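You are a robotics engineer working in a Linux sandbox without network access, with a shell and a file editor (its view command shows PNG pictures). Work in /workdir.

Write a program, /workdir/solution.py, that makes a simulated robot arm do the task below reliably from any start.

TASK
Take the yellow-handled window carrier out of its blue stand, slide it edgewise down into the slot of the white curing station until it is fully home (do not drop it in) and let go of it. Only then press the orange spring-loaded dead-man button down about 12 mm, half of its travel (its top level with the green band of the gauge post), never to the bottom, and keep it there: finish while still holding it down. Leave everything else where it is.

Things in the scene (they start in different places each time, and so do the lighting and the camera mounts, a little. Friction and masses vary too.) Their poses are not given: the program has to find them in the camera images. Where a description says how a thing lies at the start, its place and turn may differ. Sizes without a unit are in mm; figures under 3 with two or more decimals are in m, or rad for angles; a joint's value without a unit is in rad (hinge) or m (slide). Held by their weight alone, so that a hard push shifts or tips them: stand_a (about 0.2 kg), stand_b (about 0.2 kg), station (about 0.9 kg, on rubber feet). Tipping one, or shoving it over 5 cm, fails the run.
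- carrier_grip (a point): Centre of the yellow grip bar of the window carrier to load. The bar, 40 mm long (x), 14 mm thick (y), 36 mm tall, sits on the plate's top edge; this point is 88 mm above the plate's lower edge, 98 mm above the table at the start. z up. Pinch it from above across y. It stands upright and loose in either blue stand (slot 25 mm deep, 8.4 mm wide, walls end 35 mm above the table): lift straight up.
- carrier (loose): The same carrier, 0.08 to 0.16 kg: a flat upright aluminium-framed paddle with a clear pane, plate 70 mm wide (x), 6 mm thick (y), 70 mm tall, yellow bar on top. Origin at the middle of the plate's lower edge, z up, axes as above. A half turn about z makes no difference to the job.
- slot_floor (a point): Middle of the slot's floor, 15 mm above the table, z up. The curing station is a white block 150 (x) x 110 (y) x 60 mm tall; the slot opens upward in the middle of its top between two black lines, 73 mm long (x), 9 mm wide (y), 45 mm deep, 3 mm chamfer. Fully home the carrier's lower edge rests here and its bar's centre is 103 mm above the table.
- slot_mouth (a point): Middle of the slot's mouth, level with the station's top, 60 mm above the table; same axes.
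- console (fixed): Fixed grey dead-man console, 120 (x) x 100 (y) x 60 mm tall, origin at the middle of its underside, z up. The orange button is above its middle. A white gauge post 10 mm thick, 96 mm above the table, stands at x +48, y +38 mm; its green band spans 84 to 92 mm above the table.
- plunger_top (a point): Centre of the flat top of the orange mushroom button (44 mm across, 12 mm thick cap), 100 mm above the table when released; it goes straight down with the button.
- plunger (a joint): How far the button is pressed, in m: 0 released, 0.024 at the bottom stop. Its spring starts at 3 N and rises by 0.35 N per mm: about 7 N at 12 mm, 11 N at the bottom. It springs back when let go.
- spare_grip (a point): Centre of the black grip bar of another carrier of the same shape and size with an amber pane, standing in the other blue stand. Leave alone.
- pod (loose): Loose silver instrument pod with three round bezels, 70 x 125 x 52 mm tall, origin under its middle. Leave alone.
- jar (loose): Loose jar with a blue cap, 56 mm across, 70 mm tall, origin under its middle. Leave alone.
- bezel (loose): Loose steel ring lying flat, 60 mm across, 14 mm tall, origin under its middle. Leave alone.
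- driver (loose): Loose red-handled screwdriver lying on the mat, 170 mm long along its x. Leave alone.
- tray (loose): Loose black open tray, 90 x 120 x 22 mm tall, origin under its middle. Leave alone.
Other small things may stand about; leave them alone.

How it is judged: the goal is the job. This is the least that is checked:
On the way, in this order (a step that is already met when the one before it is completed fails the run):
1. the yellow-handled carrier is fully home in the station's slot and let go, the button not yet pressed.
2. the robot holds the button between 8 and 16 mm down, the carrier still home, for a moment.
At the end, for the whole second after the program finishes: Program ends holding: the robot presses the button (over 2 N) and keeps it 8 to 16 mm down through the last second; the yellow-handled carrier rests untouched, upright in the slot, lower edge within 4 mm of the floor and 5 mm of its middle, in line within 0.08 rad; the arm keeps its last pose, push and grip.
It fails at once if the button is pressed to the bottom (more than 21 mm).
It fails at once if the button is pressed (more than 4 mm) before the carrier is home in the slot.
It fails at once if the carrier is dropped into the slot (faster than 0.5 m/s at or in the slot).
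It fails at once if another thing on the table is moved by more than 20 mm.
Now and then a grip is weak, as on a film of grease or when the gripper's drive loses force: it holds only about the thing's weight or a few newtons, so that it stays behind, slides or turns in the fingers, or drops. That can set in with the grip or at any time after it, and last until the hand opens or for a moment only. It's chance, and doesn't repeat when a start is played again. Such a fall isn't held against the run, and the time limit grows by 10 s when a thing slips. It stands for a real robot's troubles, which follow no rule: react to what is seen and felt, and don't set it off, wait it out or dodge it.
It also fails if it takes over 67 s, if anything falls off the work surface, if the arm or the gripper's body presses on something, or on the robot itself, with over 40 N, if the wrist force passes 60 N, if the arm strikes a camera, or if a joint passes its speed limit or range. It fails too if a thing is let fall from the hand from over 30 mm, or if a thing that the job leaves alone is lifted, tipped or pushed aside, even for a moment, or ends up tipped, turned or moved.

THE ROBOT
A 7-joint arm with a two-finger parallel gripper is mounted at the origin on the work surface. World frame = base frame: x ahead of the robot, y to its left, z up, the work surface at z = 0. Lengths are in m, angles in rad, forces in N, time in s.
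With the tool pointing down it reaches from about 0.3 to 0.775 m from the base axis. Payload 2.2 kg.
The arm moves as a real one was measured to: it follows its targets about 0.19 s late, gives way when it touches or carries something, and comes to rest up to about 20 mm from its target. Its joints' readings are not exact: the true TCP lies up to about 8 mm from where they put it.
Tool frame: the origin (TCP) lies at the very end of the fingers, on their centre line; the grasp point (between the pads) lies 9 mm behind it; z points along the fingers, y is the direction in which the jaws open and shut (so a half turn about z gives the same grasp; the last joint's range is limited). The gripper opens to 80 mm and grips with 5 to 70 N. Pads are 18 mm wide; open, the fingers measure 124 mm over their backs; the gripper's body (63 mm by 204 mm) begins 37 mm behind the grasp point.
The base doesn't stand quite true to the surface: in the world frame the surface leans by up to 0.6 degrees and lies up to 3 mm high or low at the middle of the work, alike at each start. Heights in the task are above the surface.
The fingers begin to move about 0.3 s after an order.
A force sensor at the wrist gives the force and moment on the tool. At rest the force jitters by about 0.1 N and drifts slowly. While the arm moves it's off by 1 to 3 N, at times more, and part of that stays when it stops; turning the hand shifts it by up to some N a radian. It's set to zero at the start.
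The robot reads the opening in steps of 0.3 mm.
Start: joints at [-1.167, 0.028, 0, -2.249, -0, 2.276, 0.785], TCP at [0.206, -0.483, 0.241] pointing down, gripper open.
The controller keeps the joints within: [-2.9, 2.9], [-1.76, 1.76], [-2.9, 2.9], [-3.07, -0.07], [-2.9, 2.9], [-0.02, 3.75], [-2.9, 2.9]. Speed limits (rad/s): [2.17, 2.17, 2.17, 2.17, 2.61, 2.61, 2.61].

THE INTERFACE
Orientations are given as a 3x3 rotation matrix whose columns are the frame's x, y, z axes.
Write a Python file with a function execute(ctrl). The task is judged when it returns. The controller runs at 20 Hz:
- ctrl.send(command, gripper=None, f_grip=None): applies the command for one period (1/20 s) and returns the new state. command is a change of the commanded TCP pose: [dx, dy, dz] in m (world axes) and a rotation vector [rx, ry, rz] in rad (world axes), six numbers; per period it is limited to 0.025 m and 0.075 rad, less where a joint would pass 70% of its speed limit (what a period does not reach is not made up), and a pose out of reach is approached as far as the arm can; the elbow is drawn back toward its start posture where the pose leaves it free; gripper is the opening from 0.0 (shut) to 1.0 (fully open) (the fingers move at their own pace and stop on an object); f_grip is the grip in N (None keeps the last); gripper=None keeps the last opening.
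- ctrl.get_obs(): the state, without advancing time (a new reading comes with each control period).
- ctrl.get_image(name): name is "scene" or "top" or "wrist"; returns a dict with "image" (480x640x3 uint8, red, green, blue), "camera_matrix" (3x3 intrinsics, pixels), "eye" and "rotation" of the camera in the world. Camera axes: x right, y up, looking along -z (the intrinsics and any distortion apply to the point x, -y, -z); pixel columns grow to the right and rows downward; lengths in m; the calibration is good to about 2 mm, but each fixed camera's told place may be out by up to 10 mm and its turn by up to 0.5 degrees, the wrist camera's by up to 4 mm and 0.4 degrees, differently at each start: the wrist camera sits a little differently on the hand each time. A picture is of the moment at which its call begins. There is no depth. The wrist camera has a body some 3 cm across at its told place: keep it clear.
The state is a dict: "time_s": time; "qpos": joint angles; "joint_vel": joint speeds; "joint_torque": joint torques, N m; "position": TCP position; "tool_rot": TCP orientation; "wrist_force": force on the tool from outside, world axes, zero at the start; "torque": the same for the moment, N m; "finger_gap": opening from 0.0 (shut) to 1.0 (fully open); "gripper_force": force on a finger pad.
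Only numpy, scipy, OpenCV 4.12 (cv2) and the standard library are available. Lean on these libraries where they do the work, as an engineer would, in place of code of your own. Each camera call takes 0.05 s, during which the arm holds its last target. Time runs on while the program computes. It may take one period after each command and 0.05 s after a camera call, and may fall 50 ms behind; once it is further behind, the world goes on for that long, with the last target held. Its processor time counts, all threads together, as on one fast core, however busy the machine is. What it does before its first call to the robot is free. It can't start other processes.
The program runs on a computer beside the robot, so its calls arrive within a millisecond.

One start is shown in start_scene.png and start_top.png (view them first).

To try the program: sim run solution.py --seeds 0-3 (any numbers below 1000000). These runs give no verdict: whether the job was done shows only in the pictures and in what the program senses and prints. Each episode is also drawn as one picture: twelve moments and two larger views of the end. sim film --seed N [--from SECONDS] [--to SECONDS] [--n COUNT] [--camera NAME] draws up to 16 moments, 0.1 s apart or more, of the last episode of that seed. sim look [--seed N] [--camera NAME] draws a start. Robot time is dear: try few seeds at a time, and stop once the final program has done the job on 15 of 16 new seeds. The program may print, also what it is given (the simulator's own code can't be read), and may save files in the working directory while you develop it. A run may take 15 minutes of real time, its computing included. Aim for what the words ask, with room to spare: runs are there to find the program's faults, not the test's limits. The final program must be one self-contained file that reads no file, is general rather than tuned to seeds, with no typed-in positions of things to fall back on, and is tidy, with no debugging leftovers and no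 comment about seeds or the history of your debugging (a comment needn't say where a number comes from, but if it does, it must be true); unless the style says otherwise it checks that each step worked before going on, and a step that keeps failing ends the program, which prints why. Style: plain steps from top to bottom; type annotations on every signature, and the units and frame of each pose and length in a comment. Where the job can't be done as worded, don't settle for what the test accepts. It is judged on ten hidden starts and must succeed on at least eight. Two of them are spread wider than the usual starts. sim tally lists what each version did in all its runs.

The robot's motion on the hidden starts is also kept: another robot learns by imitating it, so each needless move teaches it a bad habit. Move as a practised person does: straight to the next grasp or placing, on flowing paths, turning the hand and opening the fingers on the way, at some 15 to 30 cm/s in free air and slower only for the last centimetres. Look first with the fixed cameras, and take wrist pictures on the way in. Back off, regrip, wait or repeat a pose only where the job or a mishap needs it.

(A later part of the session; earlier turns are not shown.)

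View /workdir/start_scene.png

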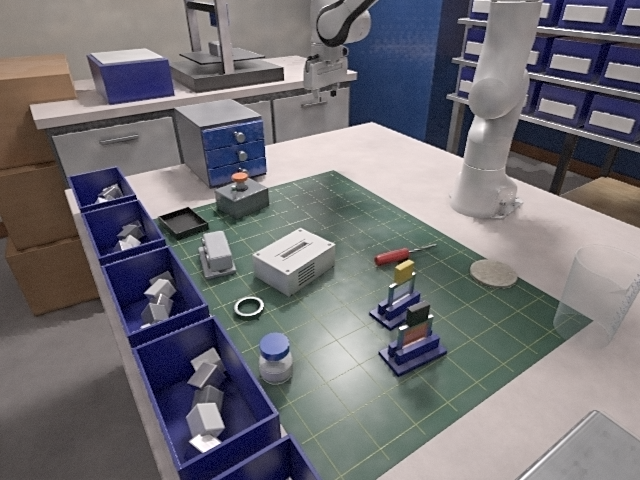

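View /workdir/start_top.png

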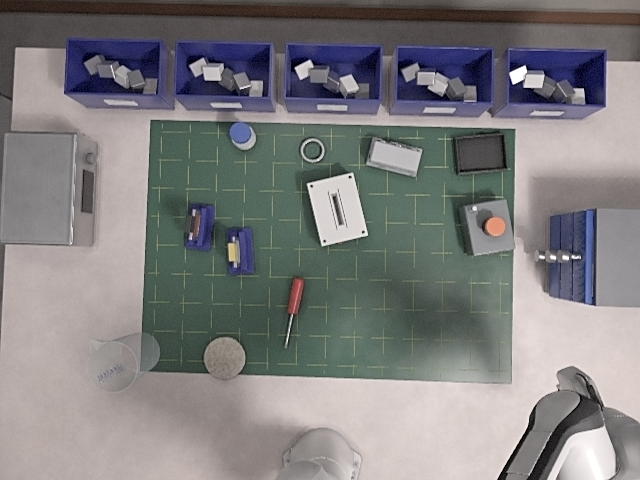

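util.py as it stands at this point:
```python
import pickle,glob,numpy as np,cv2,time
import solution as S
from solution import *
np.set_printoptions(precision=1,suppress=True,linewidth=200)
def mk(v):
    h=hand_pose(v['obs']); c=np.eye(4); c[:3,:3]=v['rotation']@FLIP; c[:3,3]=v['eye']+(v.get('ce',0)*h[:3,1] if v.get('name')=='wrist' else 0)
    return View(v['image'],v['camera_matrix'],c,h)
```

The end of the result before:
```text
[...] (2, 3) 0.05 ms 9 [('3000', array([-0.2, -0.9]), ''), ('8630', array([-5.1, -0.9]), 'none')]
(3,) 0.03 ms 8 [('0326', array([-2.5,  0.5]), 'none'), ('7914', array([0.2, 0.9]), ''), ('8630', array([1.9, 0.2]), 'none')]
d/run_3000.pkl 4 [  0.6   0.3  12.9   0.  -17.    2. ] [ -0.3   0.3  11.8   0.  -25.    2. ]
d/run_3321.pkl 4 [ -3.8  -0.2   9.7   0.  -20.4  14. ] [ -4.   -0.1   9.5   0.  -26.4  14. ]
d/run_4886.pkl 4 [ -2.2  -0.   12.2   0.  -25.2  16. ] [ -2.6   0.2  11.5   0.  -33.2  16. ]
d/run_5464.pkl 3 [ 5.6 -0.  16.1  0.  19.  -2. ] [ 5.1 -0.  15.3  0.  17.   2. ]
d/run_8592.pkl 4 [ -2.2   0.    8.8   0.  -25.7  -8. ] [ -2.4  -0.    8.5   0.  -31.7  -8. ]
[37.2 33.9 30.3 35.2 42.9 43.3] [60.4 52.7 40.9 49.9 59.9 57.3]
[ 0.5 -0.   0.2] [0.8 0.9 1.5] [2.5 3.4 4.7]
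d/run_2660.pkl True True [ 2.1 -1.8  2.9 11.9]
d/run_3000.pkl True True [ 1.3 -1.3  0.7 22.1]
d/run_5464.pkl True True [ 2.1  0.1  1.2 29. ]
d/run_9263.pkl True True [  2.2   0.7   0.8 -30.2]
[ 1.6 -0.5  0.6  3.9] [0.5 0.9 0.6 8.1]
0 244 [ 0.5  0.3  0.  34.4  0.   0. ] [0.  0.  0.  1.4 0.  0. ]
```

```bash
cd /workdir && sim run solution.py --seeds 400-407 2>&1 | grep -v -e printed
```

```text
seed 400: ran (18.0 s)
  peaks (forces smoothed over 0.04 s; joint_speed as a share of its limit): {'wrist_N': 7.76, 'joint_speed': 0.54}
    The carrier is home and the button is held 12.1 mm down with 7.3 N.
seed 401: ran (16.4 s)
  peaks (forces smoothed over 0.04 s; joint_speed as a share of its limit): {'wrist_N': 7.4, 'joint_speed': 0.26}
    The carrier is home and the button is held 12.2 mm down with 7.9 N.
seed 402: ran (17.2 s, 0.05 s of it while the program computed)
  peaks (forces smoothed over 0.04 s; joint_speed as a share of its limit): {'wrist_N': 7.53, 'joint_speed': 0.39}
    The carrier is home and the button is held 11.8 mm down with 7.1 N.
seed 403: ran (17.7 s)
  peaks (forces smoothed over 0.04 s; joint_speed as a share of its limit): {'wrist_N': 7.63, 'joint_speed': 0.52}
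    The carrier is home and the button is held 12.0 mm down with 6.5 N.
seed 404: ran (17.2 s)
  peaks (forces smoothed over 0.04 s; joint_speed as a share of its limit): {'wrist_N': 7.87, 'joint_speed': 0.29}
    The carrier is home and the button is held 12.0 mm down with 6.9 N.
seed 405: ran (16.95 s, 0.05 s of it while the program computed)
  peaks (forces smoothed over 0.04 s; joint_speed as a share of its limit): {'wrist_N': 7.64, 'joint_speed': 0.28}
    The carrier is home and the button is held 12.2 mm down with 7.4 N.
seed 406: ran (17.61 s, 0.06 s of it while the program computed)
  peaks (forces smoothed over 0.04 s; joint_speed as a share of its limit): {'wrist_N': 7.57, 'joint_speed': 0.35}
    The carrier is home and the button is held 11.8 mm down with 7.0 N.
seed 407: ran (18.4 s, 0.05 s of it while the program computed)
  peaks (forces smoothed over 0.04 s; joint_speed as a share of its limit): {'wrist_N': 7.44, 'joint_speed': 0.4}
    The carrier is home and the button is held 12.0 mm down with 7.0 N.
seed 400 drawn, picture: /workdir/pics/film_145_400.png
seed 401 drawn, picture: /workdir/pics/film_145_401.png
seed 402 drawn, picture: /workdir/pics/film_145_402.png
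seed 403 drawn, picture: /workdir/pics/film_145_403.png
seed 404 drawn, picture: /workdir/pics/film_145_404.png
seed 405 drawn, picture: /workdir/pics/film_145_405.png
seed 406 drawn, picture: /workdir/pics/film_145_406.png
seed 407 drawn, picture: /workdir/pics/film_145_407.png
8 run
```

```bash
cd /workdir && sim run solution.py --seeds 408-415 2>&1 | grep -v -e printed -e drawn; sim tally | tail -12; python - <<'E'
import cv2,glob,numpy as np,os
T=[]
for s in range(400,416):
    a=cv2.imread(max(glob.glob(f'pics/film_*_{s}.png'),key=os.path.getmtime))[675:]; a=cv2.resize(a,None,fx=.52,fy=.52,interpolation=cv2.INTER_AREA); cv2.putText(a,str(s),(5,225),0,.7,(0,0,255),2); T.append(a)
cv2.imwrite('m.png',np.vstack([np.hstack(T[i:i+4]) for i in range(0,16,4)]))
E
```

View /workdir/m.png

```text
seed 408: ran (16.1 s)
  peaks (forces smoothed over 0.04 s; joint_speed as a share of its limit): {'wrist_N': 7.55, 'joint_speed': 0.36}
    The carrier is home and the button is held 11.9 mm down with 6.9 N.
seed 409: ran (16.11 s, 0.06 s of it while the program computed)
  peaks (forces smoothed over 0.04 s; joint_speed as a share of its limit): {'wrist_N': 7.74, 'joint_speed': 0.27}
    The carrier is home and the button is held 12.1 mm down with 7.4 N.
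seed 410: ran (16.8 s)
  peaks (forces smoothed over 0.04 s; joint_speed as a share of its limit): {'wrist_N': 7.02, 'joint_speed': 0.48}
    The carrier is home and the button is held 11.8 mm down with 7.2 N.
seed 411: ran (16.85 s, 0.05 s of it while the program computed)
  peaks (forces smoothed over 0.04 s; joint_speed as a share of its limit): {'wrist_N': 7.75, 'joint_speed': 0.34}
    The carrier is home and the button is held 12.0 mm down with 7.4 N.
seed 412: ran (15.85 s)
  peaks (forces smoothed over 0.04 s; joint_speed as a share of its limit): {'wrist_N': 7.96, 'joint_speed': 0.38}
    The carrier is home and the button is held 11.9 mm down with 6.7 N.
seed 413: ran (15.45 s, 0.05 s of it while the program computed)
  peaks (forces smoothed over 0.04 s; joint_speed as a share of its limit): {'wrist_N': 7.46, 'joint_speed': 0.25}
    The carrier is home and the button is held 12.0 mm down with 7.3 N.
seed 414: ran (16.2 s, 0.05 s of it while the program computed)
  peaks (forces smoothed over 0.04 s; joint_speed as a share of its limit): {'wrist_N': 7.98, 'joint_speed': 0.35}
    The carrier is home and the button is held 11.8 mm down with 7.0 N.
seed 415: ran (16.95 s)
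  peaks (forces smoothed over 0.04 s; joint_speed as a share of its limit): {'wrist_N': 8.56, 'joint_speed': 0.33}
    The carrier is home and the button is held 12.2 mm down with 7.3 N.
8 run
version 10, dev.py: 6 runs, on seeds 24,30-34; peak wrist force 15 N, highest fall 0 mm, largest shift of a thing to be left alone 1 mm
version 11, dev.py: 8 runs, on seeds 31,33,35-40; peak wrist force 16 N, highest fall 0 mm, largest shift of a thing to be left alone 1 mm
version 12, dev.py: 8 runs, on seeds 36,41-47; peak wrist force 16 N, highest fall 0 mm, largest shift of a thing to be left alone 3 mm
version 13, dev.py: 7 runs, on seeds 41,47-52; peak wrist force 8 N, highest fall 1 mm, largest shift of a thing to be left alone 2 mm
version 14, dev.py: 6 runs, on seeds 48,53-57; peak wrist force 8 N, highest fall 0 mm, largest shift of a thing to be left alone 2 mm
version 15, solution.py: 8 runs, on seeds 200-207; peak wrist force 8 N, highest fall 4 mm, largest shift of a thing to be left alone 2 mm
version 16, dev.py: 1 runs, on seeds 203; peak wrist force 7 N, highest fall 0 mm, largest shift of a thing to be left alone 0 mm
version 17, solution.py: 8 runs, on seeds 300-307; peak wrist force 16 N, highest fall 11 mm, largest shift of a thing to be left alone 3 mm
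version 18, dev.py: 1 runs, on seeds 300; peak wrist force 8 N, highest fall 0 mm, largest shift of a thing to be left alone 2 mm
version 19, dev.py: 2 runs, on seeds 203,300; peak wrist force 8 N, highest fall 0 mm, largest shift of a thing to be left alone 4 mm
version 20, f2.py: 2 runs, on seeds 58,300; peak wrist force 8 N, highest fall 0 mm, largest shift of a thing to be left alone 2 mm
version 21, solution.py as it stands: 16 runs, on seeds 400-415; peak wrist force 9 N, highest fall 0 mm, largest shift of a thing to be left alone 2 mm
```

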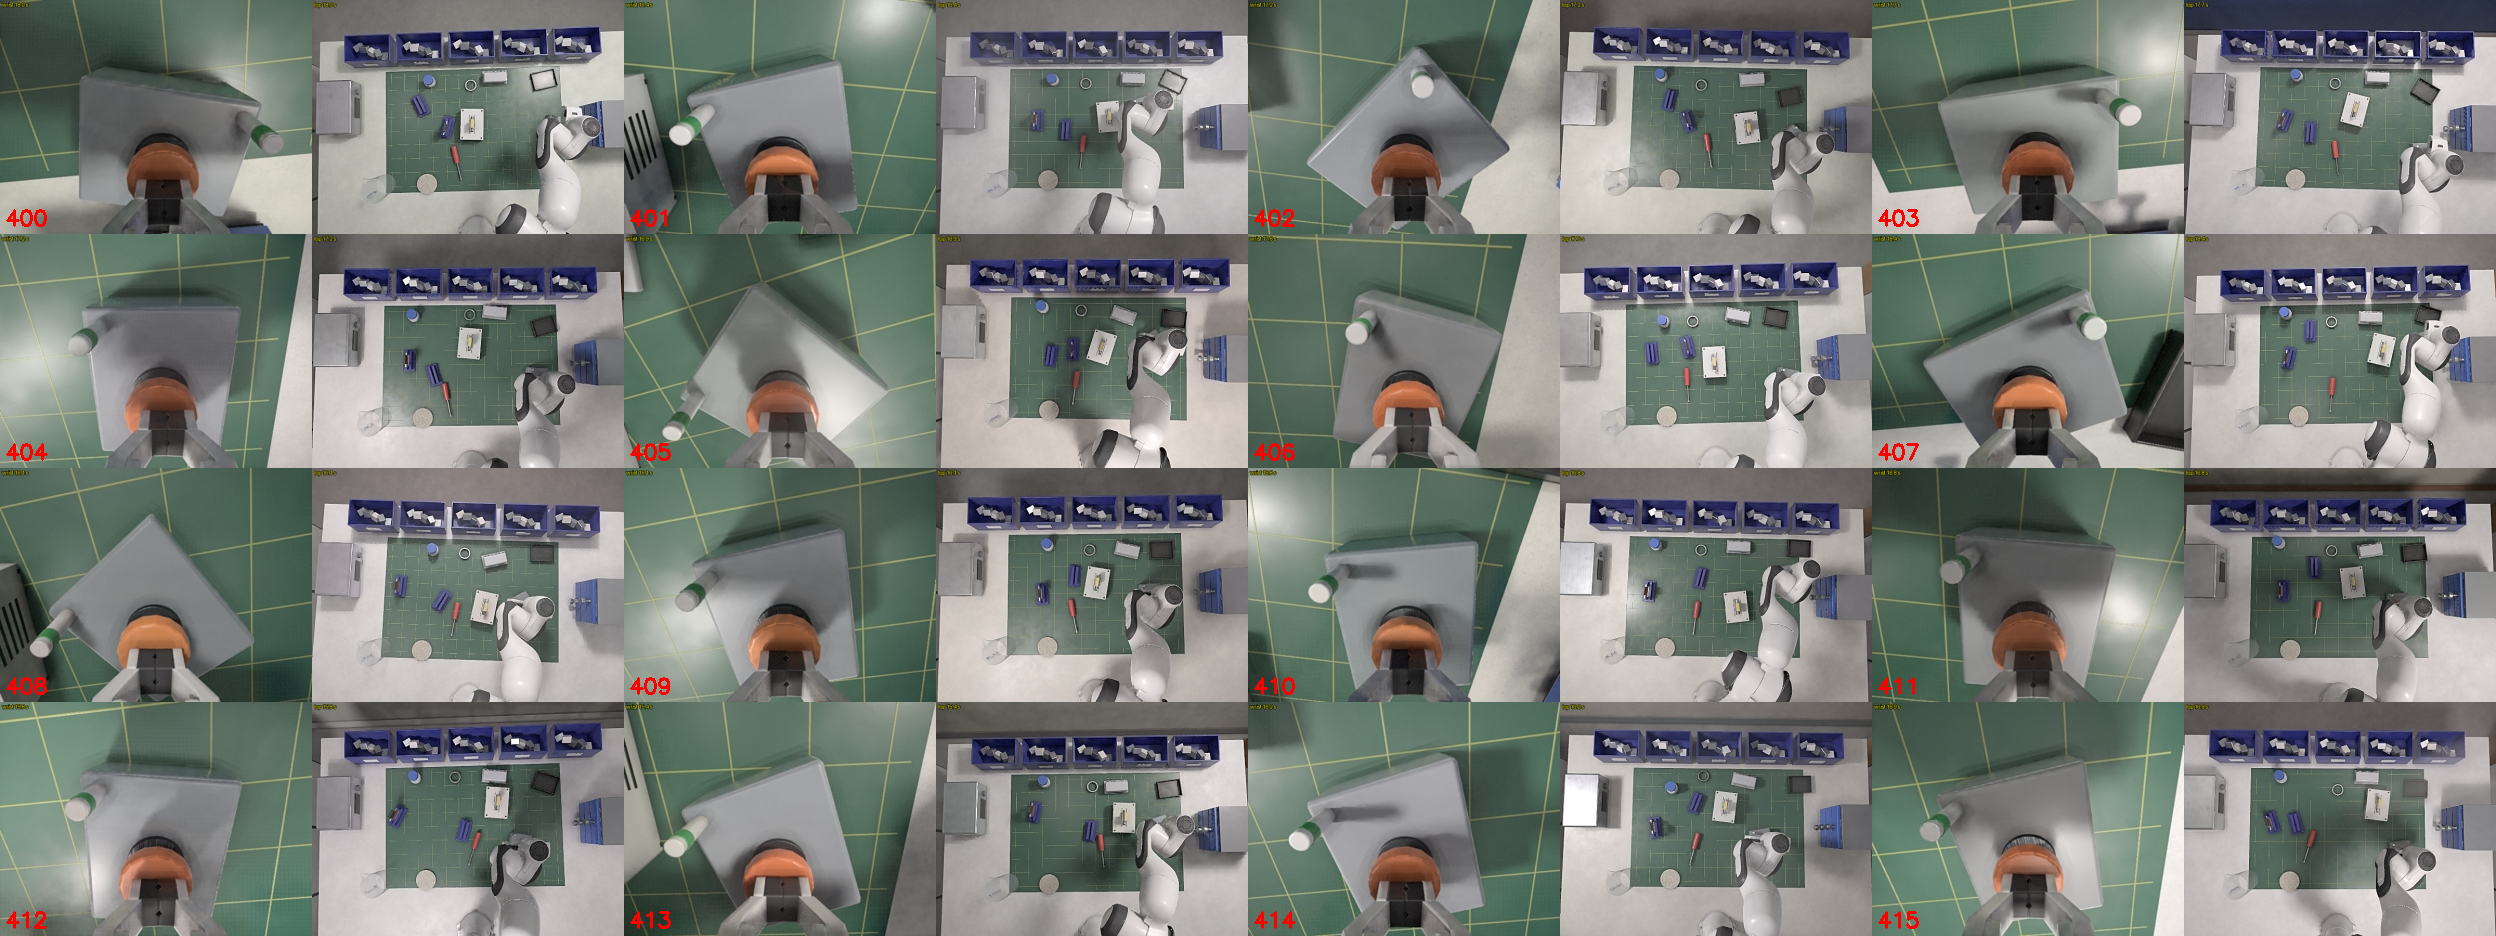

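```bash
cd /workdir && cat > t25.py <<'E'
from util import *
T=[]
for tag in('3321','1597','2898','5464'):
    log,ims=pickle.load(open(f'd/run_{tag}.pkl','rb')); c=locate_carrier(mk(ims[0])); A=(c[0]-.08,c[1]-.07,c[0]+.1,c[1]+.07)
    a,b=[mk(ims[k]).from_above(ims[k]['image'],0.010,A,.0004) for k in(3,4)]
    g=lambda x:cv2.cvtColor(x,cv2.COLOR_RGB2GRAY)
    T.append(np.vstack([a[:,:,::-1],b[:,:,::-1],np.dstack([g(a),g(a),g(b)])]))
h=min(t.shape[0] for t in T); cv2.imwrite('m.png',np.hstack([t[:h] for t in T]))
E
python t25.py; sim film --seed 404 --n 4 --camera top
```

View /workdir/m.png

```text
picture: /workdir/pics/part_1_404.png
```

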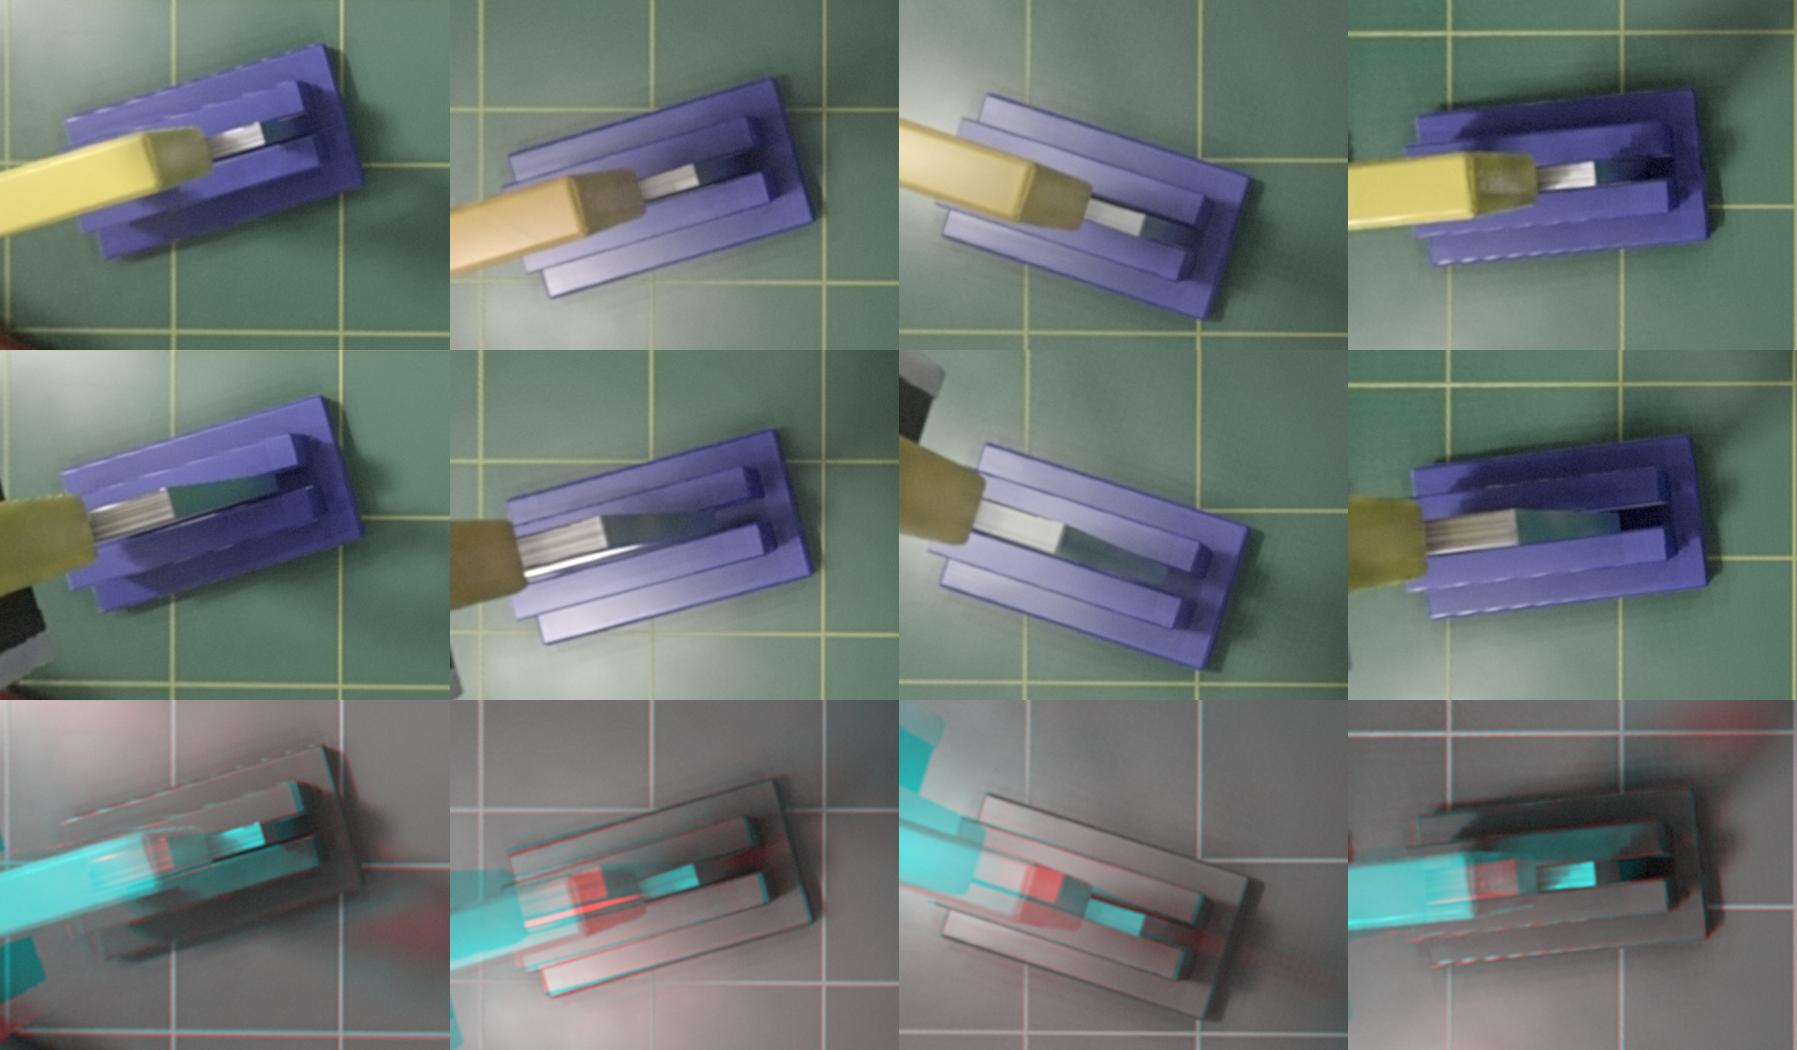

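```bash
cd /workdir && python - <<'E'
import ast,re
s=open('solution.py').read(); t=ast.parse(s)
for n in ast.walk(t):
    if isinstance(n,ast.FunctionDef):
        if n.returns is None or any(a.annotation is None and a.arg!='self' for a in n.args.args+n.args.kwonlyargs): print('unannotated',n.name)
names=[x.id for n in t.body if isinstance(n,ast.Assign) for x in ast.walk(n.targets[0]) if isinstance(x,ast.Name)]+[n.name for n in ast.walk(t) if isinstance(n,(ast.FunctionDef,ast.ClassDef))]
print('unused',[n for n in names if len(re.findall(r'\b'+n+r'\b',s))<2], len(s.splitlines()))
E
grep -n -i -E 'seed|debug|open\(|pickle|todo' solution.py; sed -n 262,402p solution.py; sed -n '/^class Scene/,/^def approach_carrier/p' solution.py | head -60; sim tally | tail -1
```

```text
unused ['execute', '__init__'] 815


def outline(view: View, carrier: Array, corners: Array) -> tuple[Array, Array]:
    """Those corners (m, carrier frame) that outline the rest for a pose (4x4, world frame), and their pixels."""
    pixels = view.project(transform(carrier, corners))
    order = cv2.convexHull(pixels.astype(np.float32), returnPoints=False).ravel()
    return corners[order], pixels[order]


def yellow_patch(view: View, near: Array, in_hand: bool) -> Array | None:
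    """Border pixels of the sizeable yellow patch nearest to a world point (m); None if there is none."""
    tint = yellowness(view.image)
    # Grey levels. A held bar casts its glow on the pads, and a standing one may have its end in deep shade.
    yellow = tint > (max(0.27 * cv2.blur(tint, (15, 15)).max(), 16) if in_hand else 14)
    # The plate's shoulder mirrors the bar's yellow, so only what is wider than the plate is kept.
    width = int(0.0085 / view.pixel_size(near)) | 1
    mask = cv2.morphologyEx(yellow.astype(np.uint8), cv2.MORPH_OPEN, np.ones((7, width), np.uint8))
    borders = [border[:, 0] for border in cv2.findContours(mask, cv2.RETR_EXTERNAL, cv2.CHAIN_APPROX_NONE)[0]
               if cv2.contourArea(border) > 600]
    expected = view.project(near[None])[0]
    return min(borders, key=lambda border: np.linalg.norm(border.mean(axis=0) - expected), default=None)


def carrier_edges(view: View, carrier: Array) -> tuple[Array, Array]:
    """Points on the edges that show for a pose (4x4, world frame), and the edges' runs; m, carrier frame."""
    corners = outline(view, carrier, BAR_CORNERS)[0]
    edges = [(start, run, int(np.linalg.norm(run) / 0.0015))
             for start, run in zip(corners, np.roll(corners, -1, axis=0) - corners) if np.linalg.norm(run) > 0.005]
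    across, inward = np.array([0, -2 * SHOULDER[1], 0]), np.array([BAR_HALF[0] - SHOULDER[0], 0, 0])
    edges += [(SHOULDER, across, 10), (SHOULDER, inward, 4), (SHOULDER + across, inward, 4)]
    points = np.vstack([start + np.outer(np.linspace(0.2, 0.8, count), run) for start, run, count in edges])
    return points, np.vstack([np.tile(run, (count, 1)) for _, run, count in edges])


def snap_to_edges(colours: Array, pixels: Array, normals: Array, reach: float) -> tuple[Array, Array]:
    """How far (pixels) along each normal the strongest edge within reach lies, and how strong it is."""
    offsets = np.arange(-reach - 0.5, reach + 0.51, 0.25)
    lines = (pixels[:, None] + offsets[:, None] * normals[:, None]).astype(np.float32)
    profiles = cv2.remap(colours, lines, None, cv2.INTER_CUBIC, borderMode=cv2.BORDER_REPLICATE)
    slopes = np.linalg.norm(profiles[:, 4:] - profiles[:, :-4], axis=2)
    best = (slopes * np.exp(-0.5 * (offsets[2:-2] / reach) ** 2)).argmax(axis=1)
    return offsets[2:-2][best], slopes[np.arange(len(best)), best]


def ridge_row(view: View, carrier: Array) -> float:
    """Picture row of the bright bevel at the end of a held bar's top, near a rough pose (4x4, world frame)."""
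    column, row = view.project(transform(carrier, BAR_RIDGE))[0]
    first = int(np.clip(row - 30, 0, view.image.shape[0] - 60))
    strip = cv2.getRectSubPix(view.image[:, :, 1], (31, 60), (column, first + 29.5), patchType=cv2.CV_32F)
    lines = cv2.morphologyEx(strip.mean(axis=1, keepdims=True), cv2.MORPH_TOPHAT, np.ones((7, 1), np.uint8))
    return first + float(cv2.blur(lines, (1, 5)).argmax())


def measure_carrier(view: View, guess: Array, in_hand: bool) -> Array | None:
    """Pose of the carrier from a wrist picture; None if its bar doesn't show.

    guess and the result are six numbers: in the hand frame if in_hand, else in the world frame.
    The bar's outline is first laid on the yellow patch, then its edges are drawn onto the picture's.
    """
    frame, spread = (view.hand, HELD_SPREAD) if in_hand else (np.eye(4), STANDING_SPREAD)
    last_row = view.image.shape[0] - 4
    border = yellow_patch(view, transform(frame, guess[:3]), in_hand)
    if border is None:
        return None
    border = border[border[:, 1] < last_row][::4]

    def solve(misfit: Callable[[Array], Array], start: Array) -> Array:
        return least_squares(lambda pose: np.r_[misfit(pose), (pose - guess) / spread], start, x_scale=spread,
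                             loss="soft_l1", f_scale=0.5, max_nfev=15, ftol=3e-3).x

    def outside(pose: Array, corners: Array) -> Array:
        """How far (pixels) each border pixel lies outside the outline of some corners (m, carrier frame)."""
        pixels = outline(view, frame @ to_matrix(pose), corners)[1]
        normals = normals_of(np.roll(pixels, -1, axis=0) - pixels)
        return (border @ normals.T - (pixels * normals).sum(axis=1)).max(axis=1) + 0.5

    def off_patch(pose: Array) -> Array:
        """Misfit in pixels. A standing bar's sides mirror the stand, so only its top need be yellow all over."""
        beyond = outside(pose, BAR_CORNERS)
        if in_hand:
            return beyond
        return np.maximum(beyond, 0) + np.minimum(outside(pose, BAR_TOP), 0) + 0.3 * beyond

    pose = guess.copy()
    if not in_hand:  # the whole bar shows, so the fit can start from the patch's middle
        offset = border.mean(axis=0) - view.project(guess[None, :3])[0]  # pixels
        pose[:3] += view.camera[:3, :2] @ offset * view.pixel_size(guess[:3])
    pose = solve(lambda pose: off_patch(pose) / 8, pose)
    if np.median(abs(off_patch(pose))) > 2.5:
        return None
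    ridge = ridge_row(view, frame @ to_matrix(pose))
    colours = cv2.cvtColor(view.image, cv2.COLOR_RGB2YCrCb).astype(np.float32)
    for reach in (6.0, 2.0):  # pixels
        carrier = frame @ to_matrix(pose)
        points, runs = carrier_edges(view, carrier)
        pixels = view.project(transform(carrier, points))
        normals = normals_of(view.project(transform(carrier, points + 0.1 * runs)) - pixels)
        offsets, strengths = snap_to_edges(colours, pixels, normals, reach)
        lines = (pixels * normals).sum(axis=1) + offsets
        weights = np.minimum(strengths / 15, 1.0) * (pixels[:, 1] < last_row)
        if in_hand:  # the bar's far end is out of the picture, and the ridge shows its pitch instead
            points, normals = np.vstack([points, BAR_RIDGE]), np.vstack([normals, [0, 1]])
            lines, weights = np.r_[lines, ridge], np.r_[weights, 2.0]
        pose = solve(lambda pose: weights * (
            (view.project(transform(frame @ to_matrix(pose), points)) * normals).sum(axis=1) - lines), pose)
    return pose


def slopes_at(views: list[View], poses: Array, points: Array, order: tuple[int, int]) -> Array:
    """Colour slopes of wrist pictures, along rows (1, 0) or columns (0, 1), at points of the held carrier.

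    poses are six numbers each, hand frame; points are in m, carrier frame. Indexed by view, pose, point, colour.
    """
    in_hand = np.vstack([transform(to_matrix(pose), points) for pose in poses])
    pixels = views[-1].project(transform(views[-1].hand, in_hand))
    size, middle = np.ptp(pixels, axis=0).astype(int) + 12, (pixels.min(axis=0) + pixels.max(axis=0)) / 2
    patches = [cv2.GaussianBlur(cv2.getRectSubPix(view.image, size, middle), (0, 0), 0.7) for view in views]
    pixels = (pixels - middle + (size - 1) / 2).astype(np.float32).reshape(len(poses), -1, 2)
    return np.array([cv2.remap(cv2.Sobel(patch, cv2.CV_32F, *order), pixels, None, cv2.INTER_LINEAR)
                     for patch in patches])


def plate_roll(views: list[View], held: Array) -> float:
    """The held carrier's roll (rad, hand frame): the plate's end is a smooth strip between two edges."""
    rolls = np.linspace(-0.07, 0.07, 71)  # rad
    lines = np.array([[SHOULDER[0], across * SHOULDER[1], height - PLATE_DROP]  # m, carrier frame
                      for across in (-1, -0.4, 0, 0.4, 1) for height in np.linspace(0.003, 0.055, 16)])
    slopes = slopes_at(views, np.array([np.r_[held[:5], roll] for roll in rolls]), lines, (1, 0))
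    edges = np.sqrt(np.linalg.norm(slopes, axis=3)).reshape(len(views), len(rolls), 5, -1).mean(axis=(0, 3))
    return float(rolls[(edges[:, 0] * edges[:, -1] / (edges[:, 1:-1].max(axis=1) + 0.01)).argmax()])


def plate_pitch(views: list[View], held: Array) -> float:
    """The held carrier's pitch (rad, hand frame), corrected by the plate's lower corner if that shows clearly."""
    pitches = held[4] + np.linspace(0.08, -0.08, 81)  # rad: these lead the corner down and off the plate's end
    corner = np.array([[SHOULDER[0], across, -PLATE_DROP] for across in np.linspace(-0.002, 0.002, 9)])  # m
    slopes = slopes_at(views, np.array([np.r_[held[:4], pitch, held[5]] for pitch in pitches]), corner, (0, 1))
    edges = np.median(np.linalg.norm(slopes.mean(axis=2), axis=2), axis=0)
    peaks = find_peaks(edges, height=max(22, 0.3 * edges.max()), prominence=12)[0]
    return float(pitches[peaks[0]] if len(peaks) else held[4])

class Scene:
    """The latest measurements. Poses are six numbers (m, rad)."""
    carrier: Array       # world frame: where it was last seen standing
    station: Array       # world frame
    to_button: Array     # m, world axes: from the station's origin to the released button's top
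    cramped: bool        # whether the drawers are close to the button
    held: Array          # hand frame: the carrier while it is gripped
    still: list[View] = field(default_factory=list)  # wrist pictures since it last moved in the fingers

    def sight_carrier(self, view: View) -> bool:
        """Place the standing carrier by its direction alone, since a fast hand's picture blurs its size."""
        seen, eye = measure_carrier(view, self.carrier, in_hand=False), view.camera[:3, 3]
        if seen is None:
            return False
        sight = (seen[:3] - eye) * (self.carrier[2] - eye[2]) / (seen[2] - eye[2])  # m, world axes
        self.carrier = np.r_[eye + sight, seen[3], 0.0, 0.0]
        return True

    def see_standing(self, view: View) -> bool:
        """Measure the carrier; returns whether it stands upright at about the height it is thought to have."""
        seen = measure_carrier(view, self.carrier, in_hand=False)
        if seen is None or not -0.025 < seen[2] - self.carrier[2] < SLOT_DEPTH:
            return False
        self.carrier = seen * [1, 1, 1, 1, 0, 0]
        return True

    def see_held(self, view: View) -> None:
        """Follow the carrier's sliding and turning in the fingers."""
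        seen = measure_carrier(view, self.held, in_hand=True)
        if seen is not None:
            if abs(seen[2] - self.held[2]) > LEAST_SLIDE or abs(seen[4] - self.held[4]) > LEAST_TURN:
                self.held[4], self.still = seen[4], []
            self.held[:3] = seen[:3]
        self.still = self.still[-5:] + [view]

    def see_station(self, view: View, spread: Array = STATION_ROUGH) -> bool:
        """Measure the station, which may be out by spread (m, rad); returns whether the picture showed it."""
        seen = measure_station(view, self.station, spread)
        if seen is not None:
            self.station = seen
        return seen is not None

    def see_both(self, view: View) -> None:
        """Bring the held carrier and the slot up to date from one picture, so the camera's errors cancel."""
        self.see_station(view, STATION_FINE)
        self.see_held(view)
        # The plate keeps its place in these pictures while the ground changes, which brings out its edges.
        self.held[5] = plate_roll(self.still, self.held)
        self.held[4] = plate_pitch(self.still, self.held)

    def over_slot(self, height: float) -> Array:
        """World pose of the hand that has the carrier's lower edge height (m) above the slot's mouth."""
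        carrier = raised(self.station, PLATE_DROP + height)
        return to_numbers(to_matrix(carrier) @ np.linalg.inv(to_matrix(self.held)))

    def edge_height(self, hand: Array) -> float:
        """Height (m) of the held carrier's lower edge above the slot's mouth, for a hand pose (world frame)."""
        return float(hand[2] - self.over_slot(0.0)[2])

    def carrier_is_home(self) -> bool:
version 21, solution.py as it stands: 16 runs, on seeds 400-415; peak wrist force 9 N, highest fall 0 mm, largest shift of a thing to be left alone 2 mm
```

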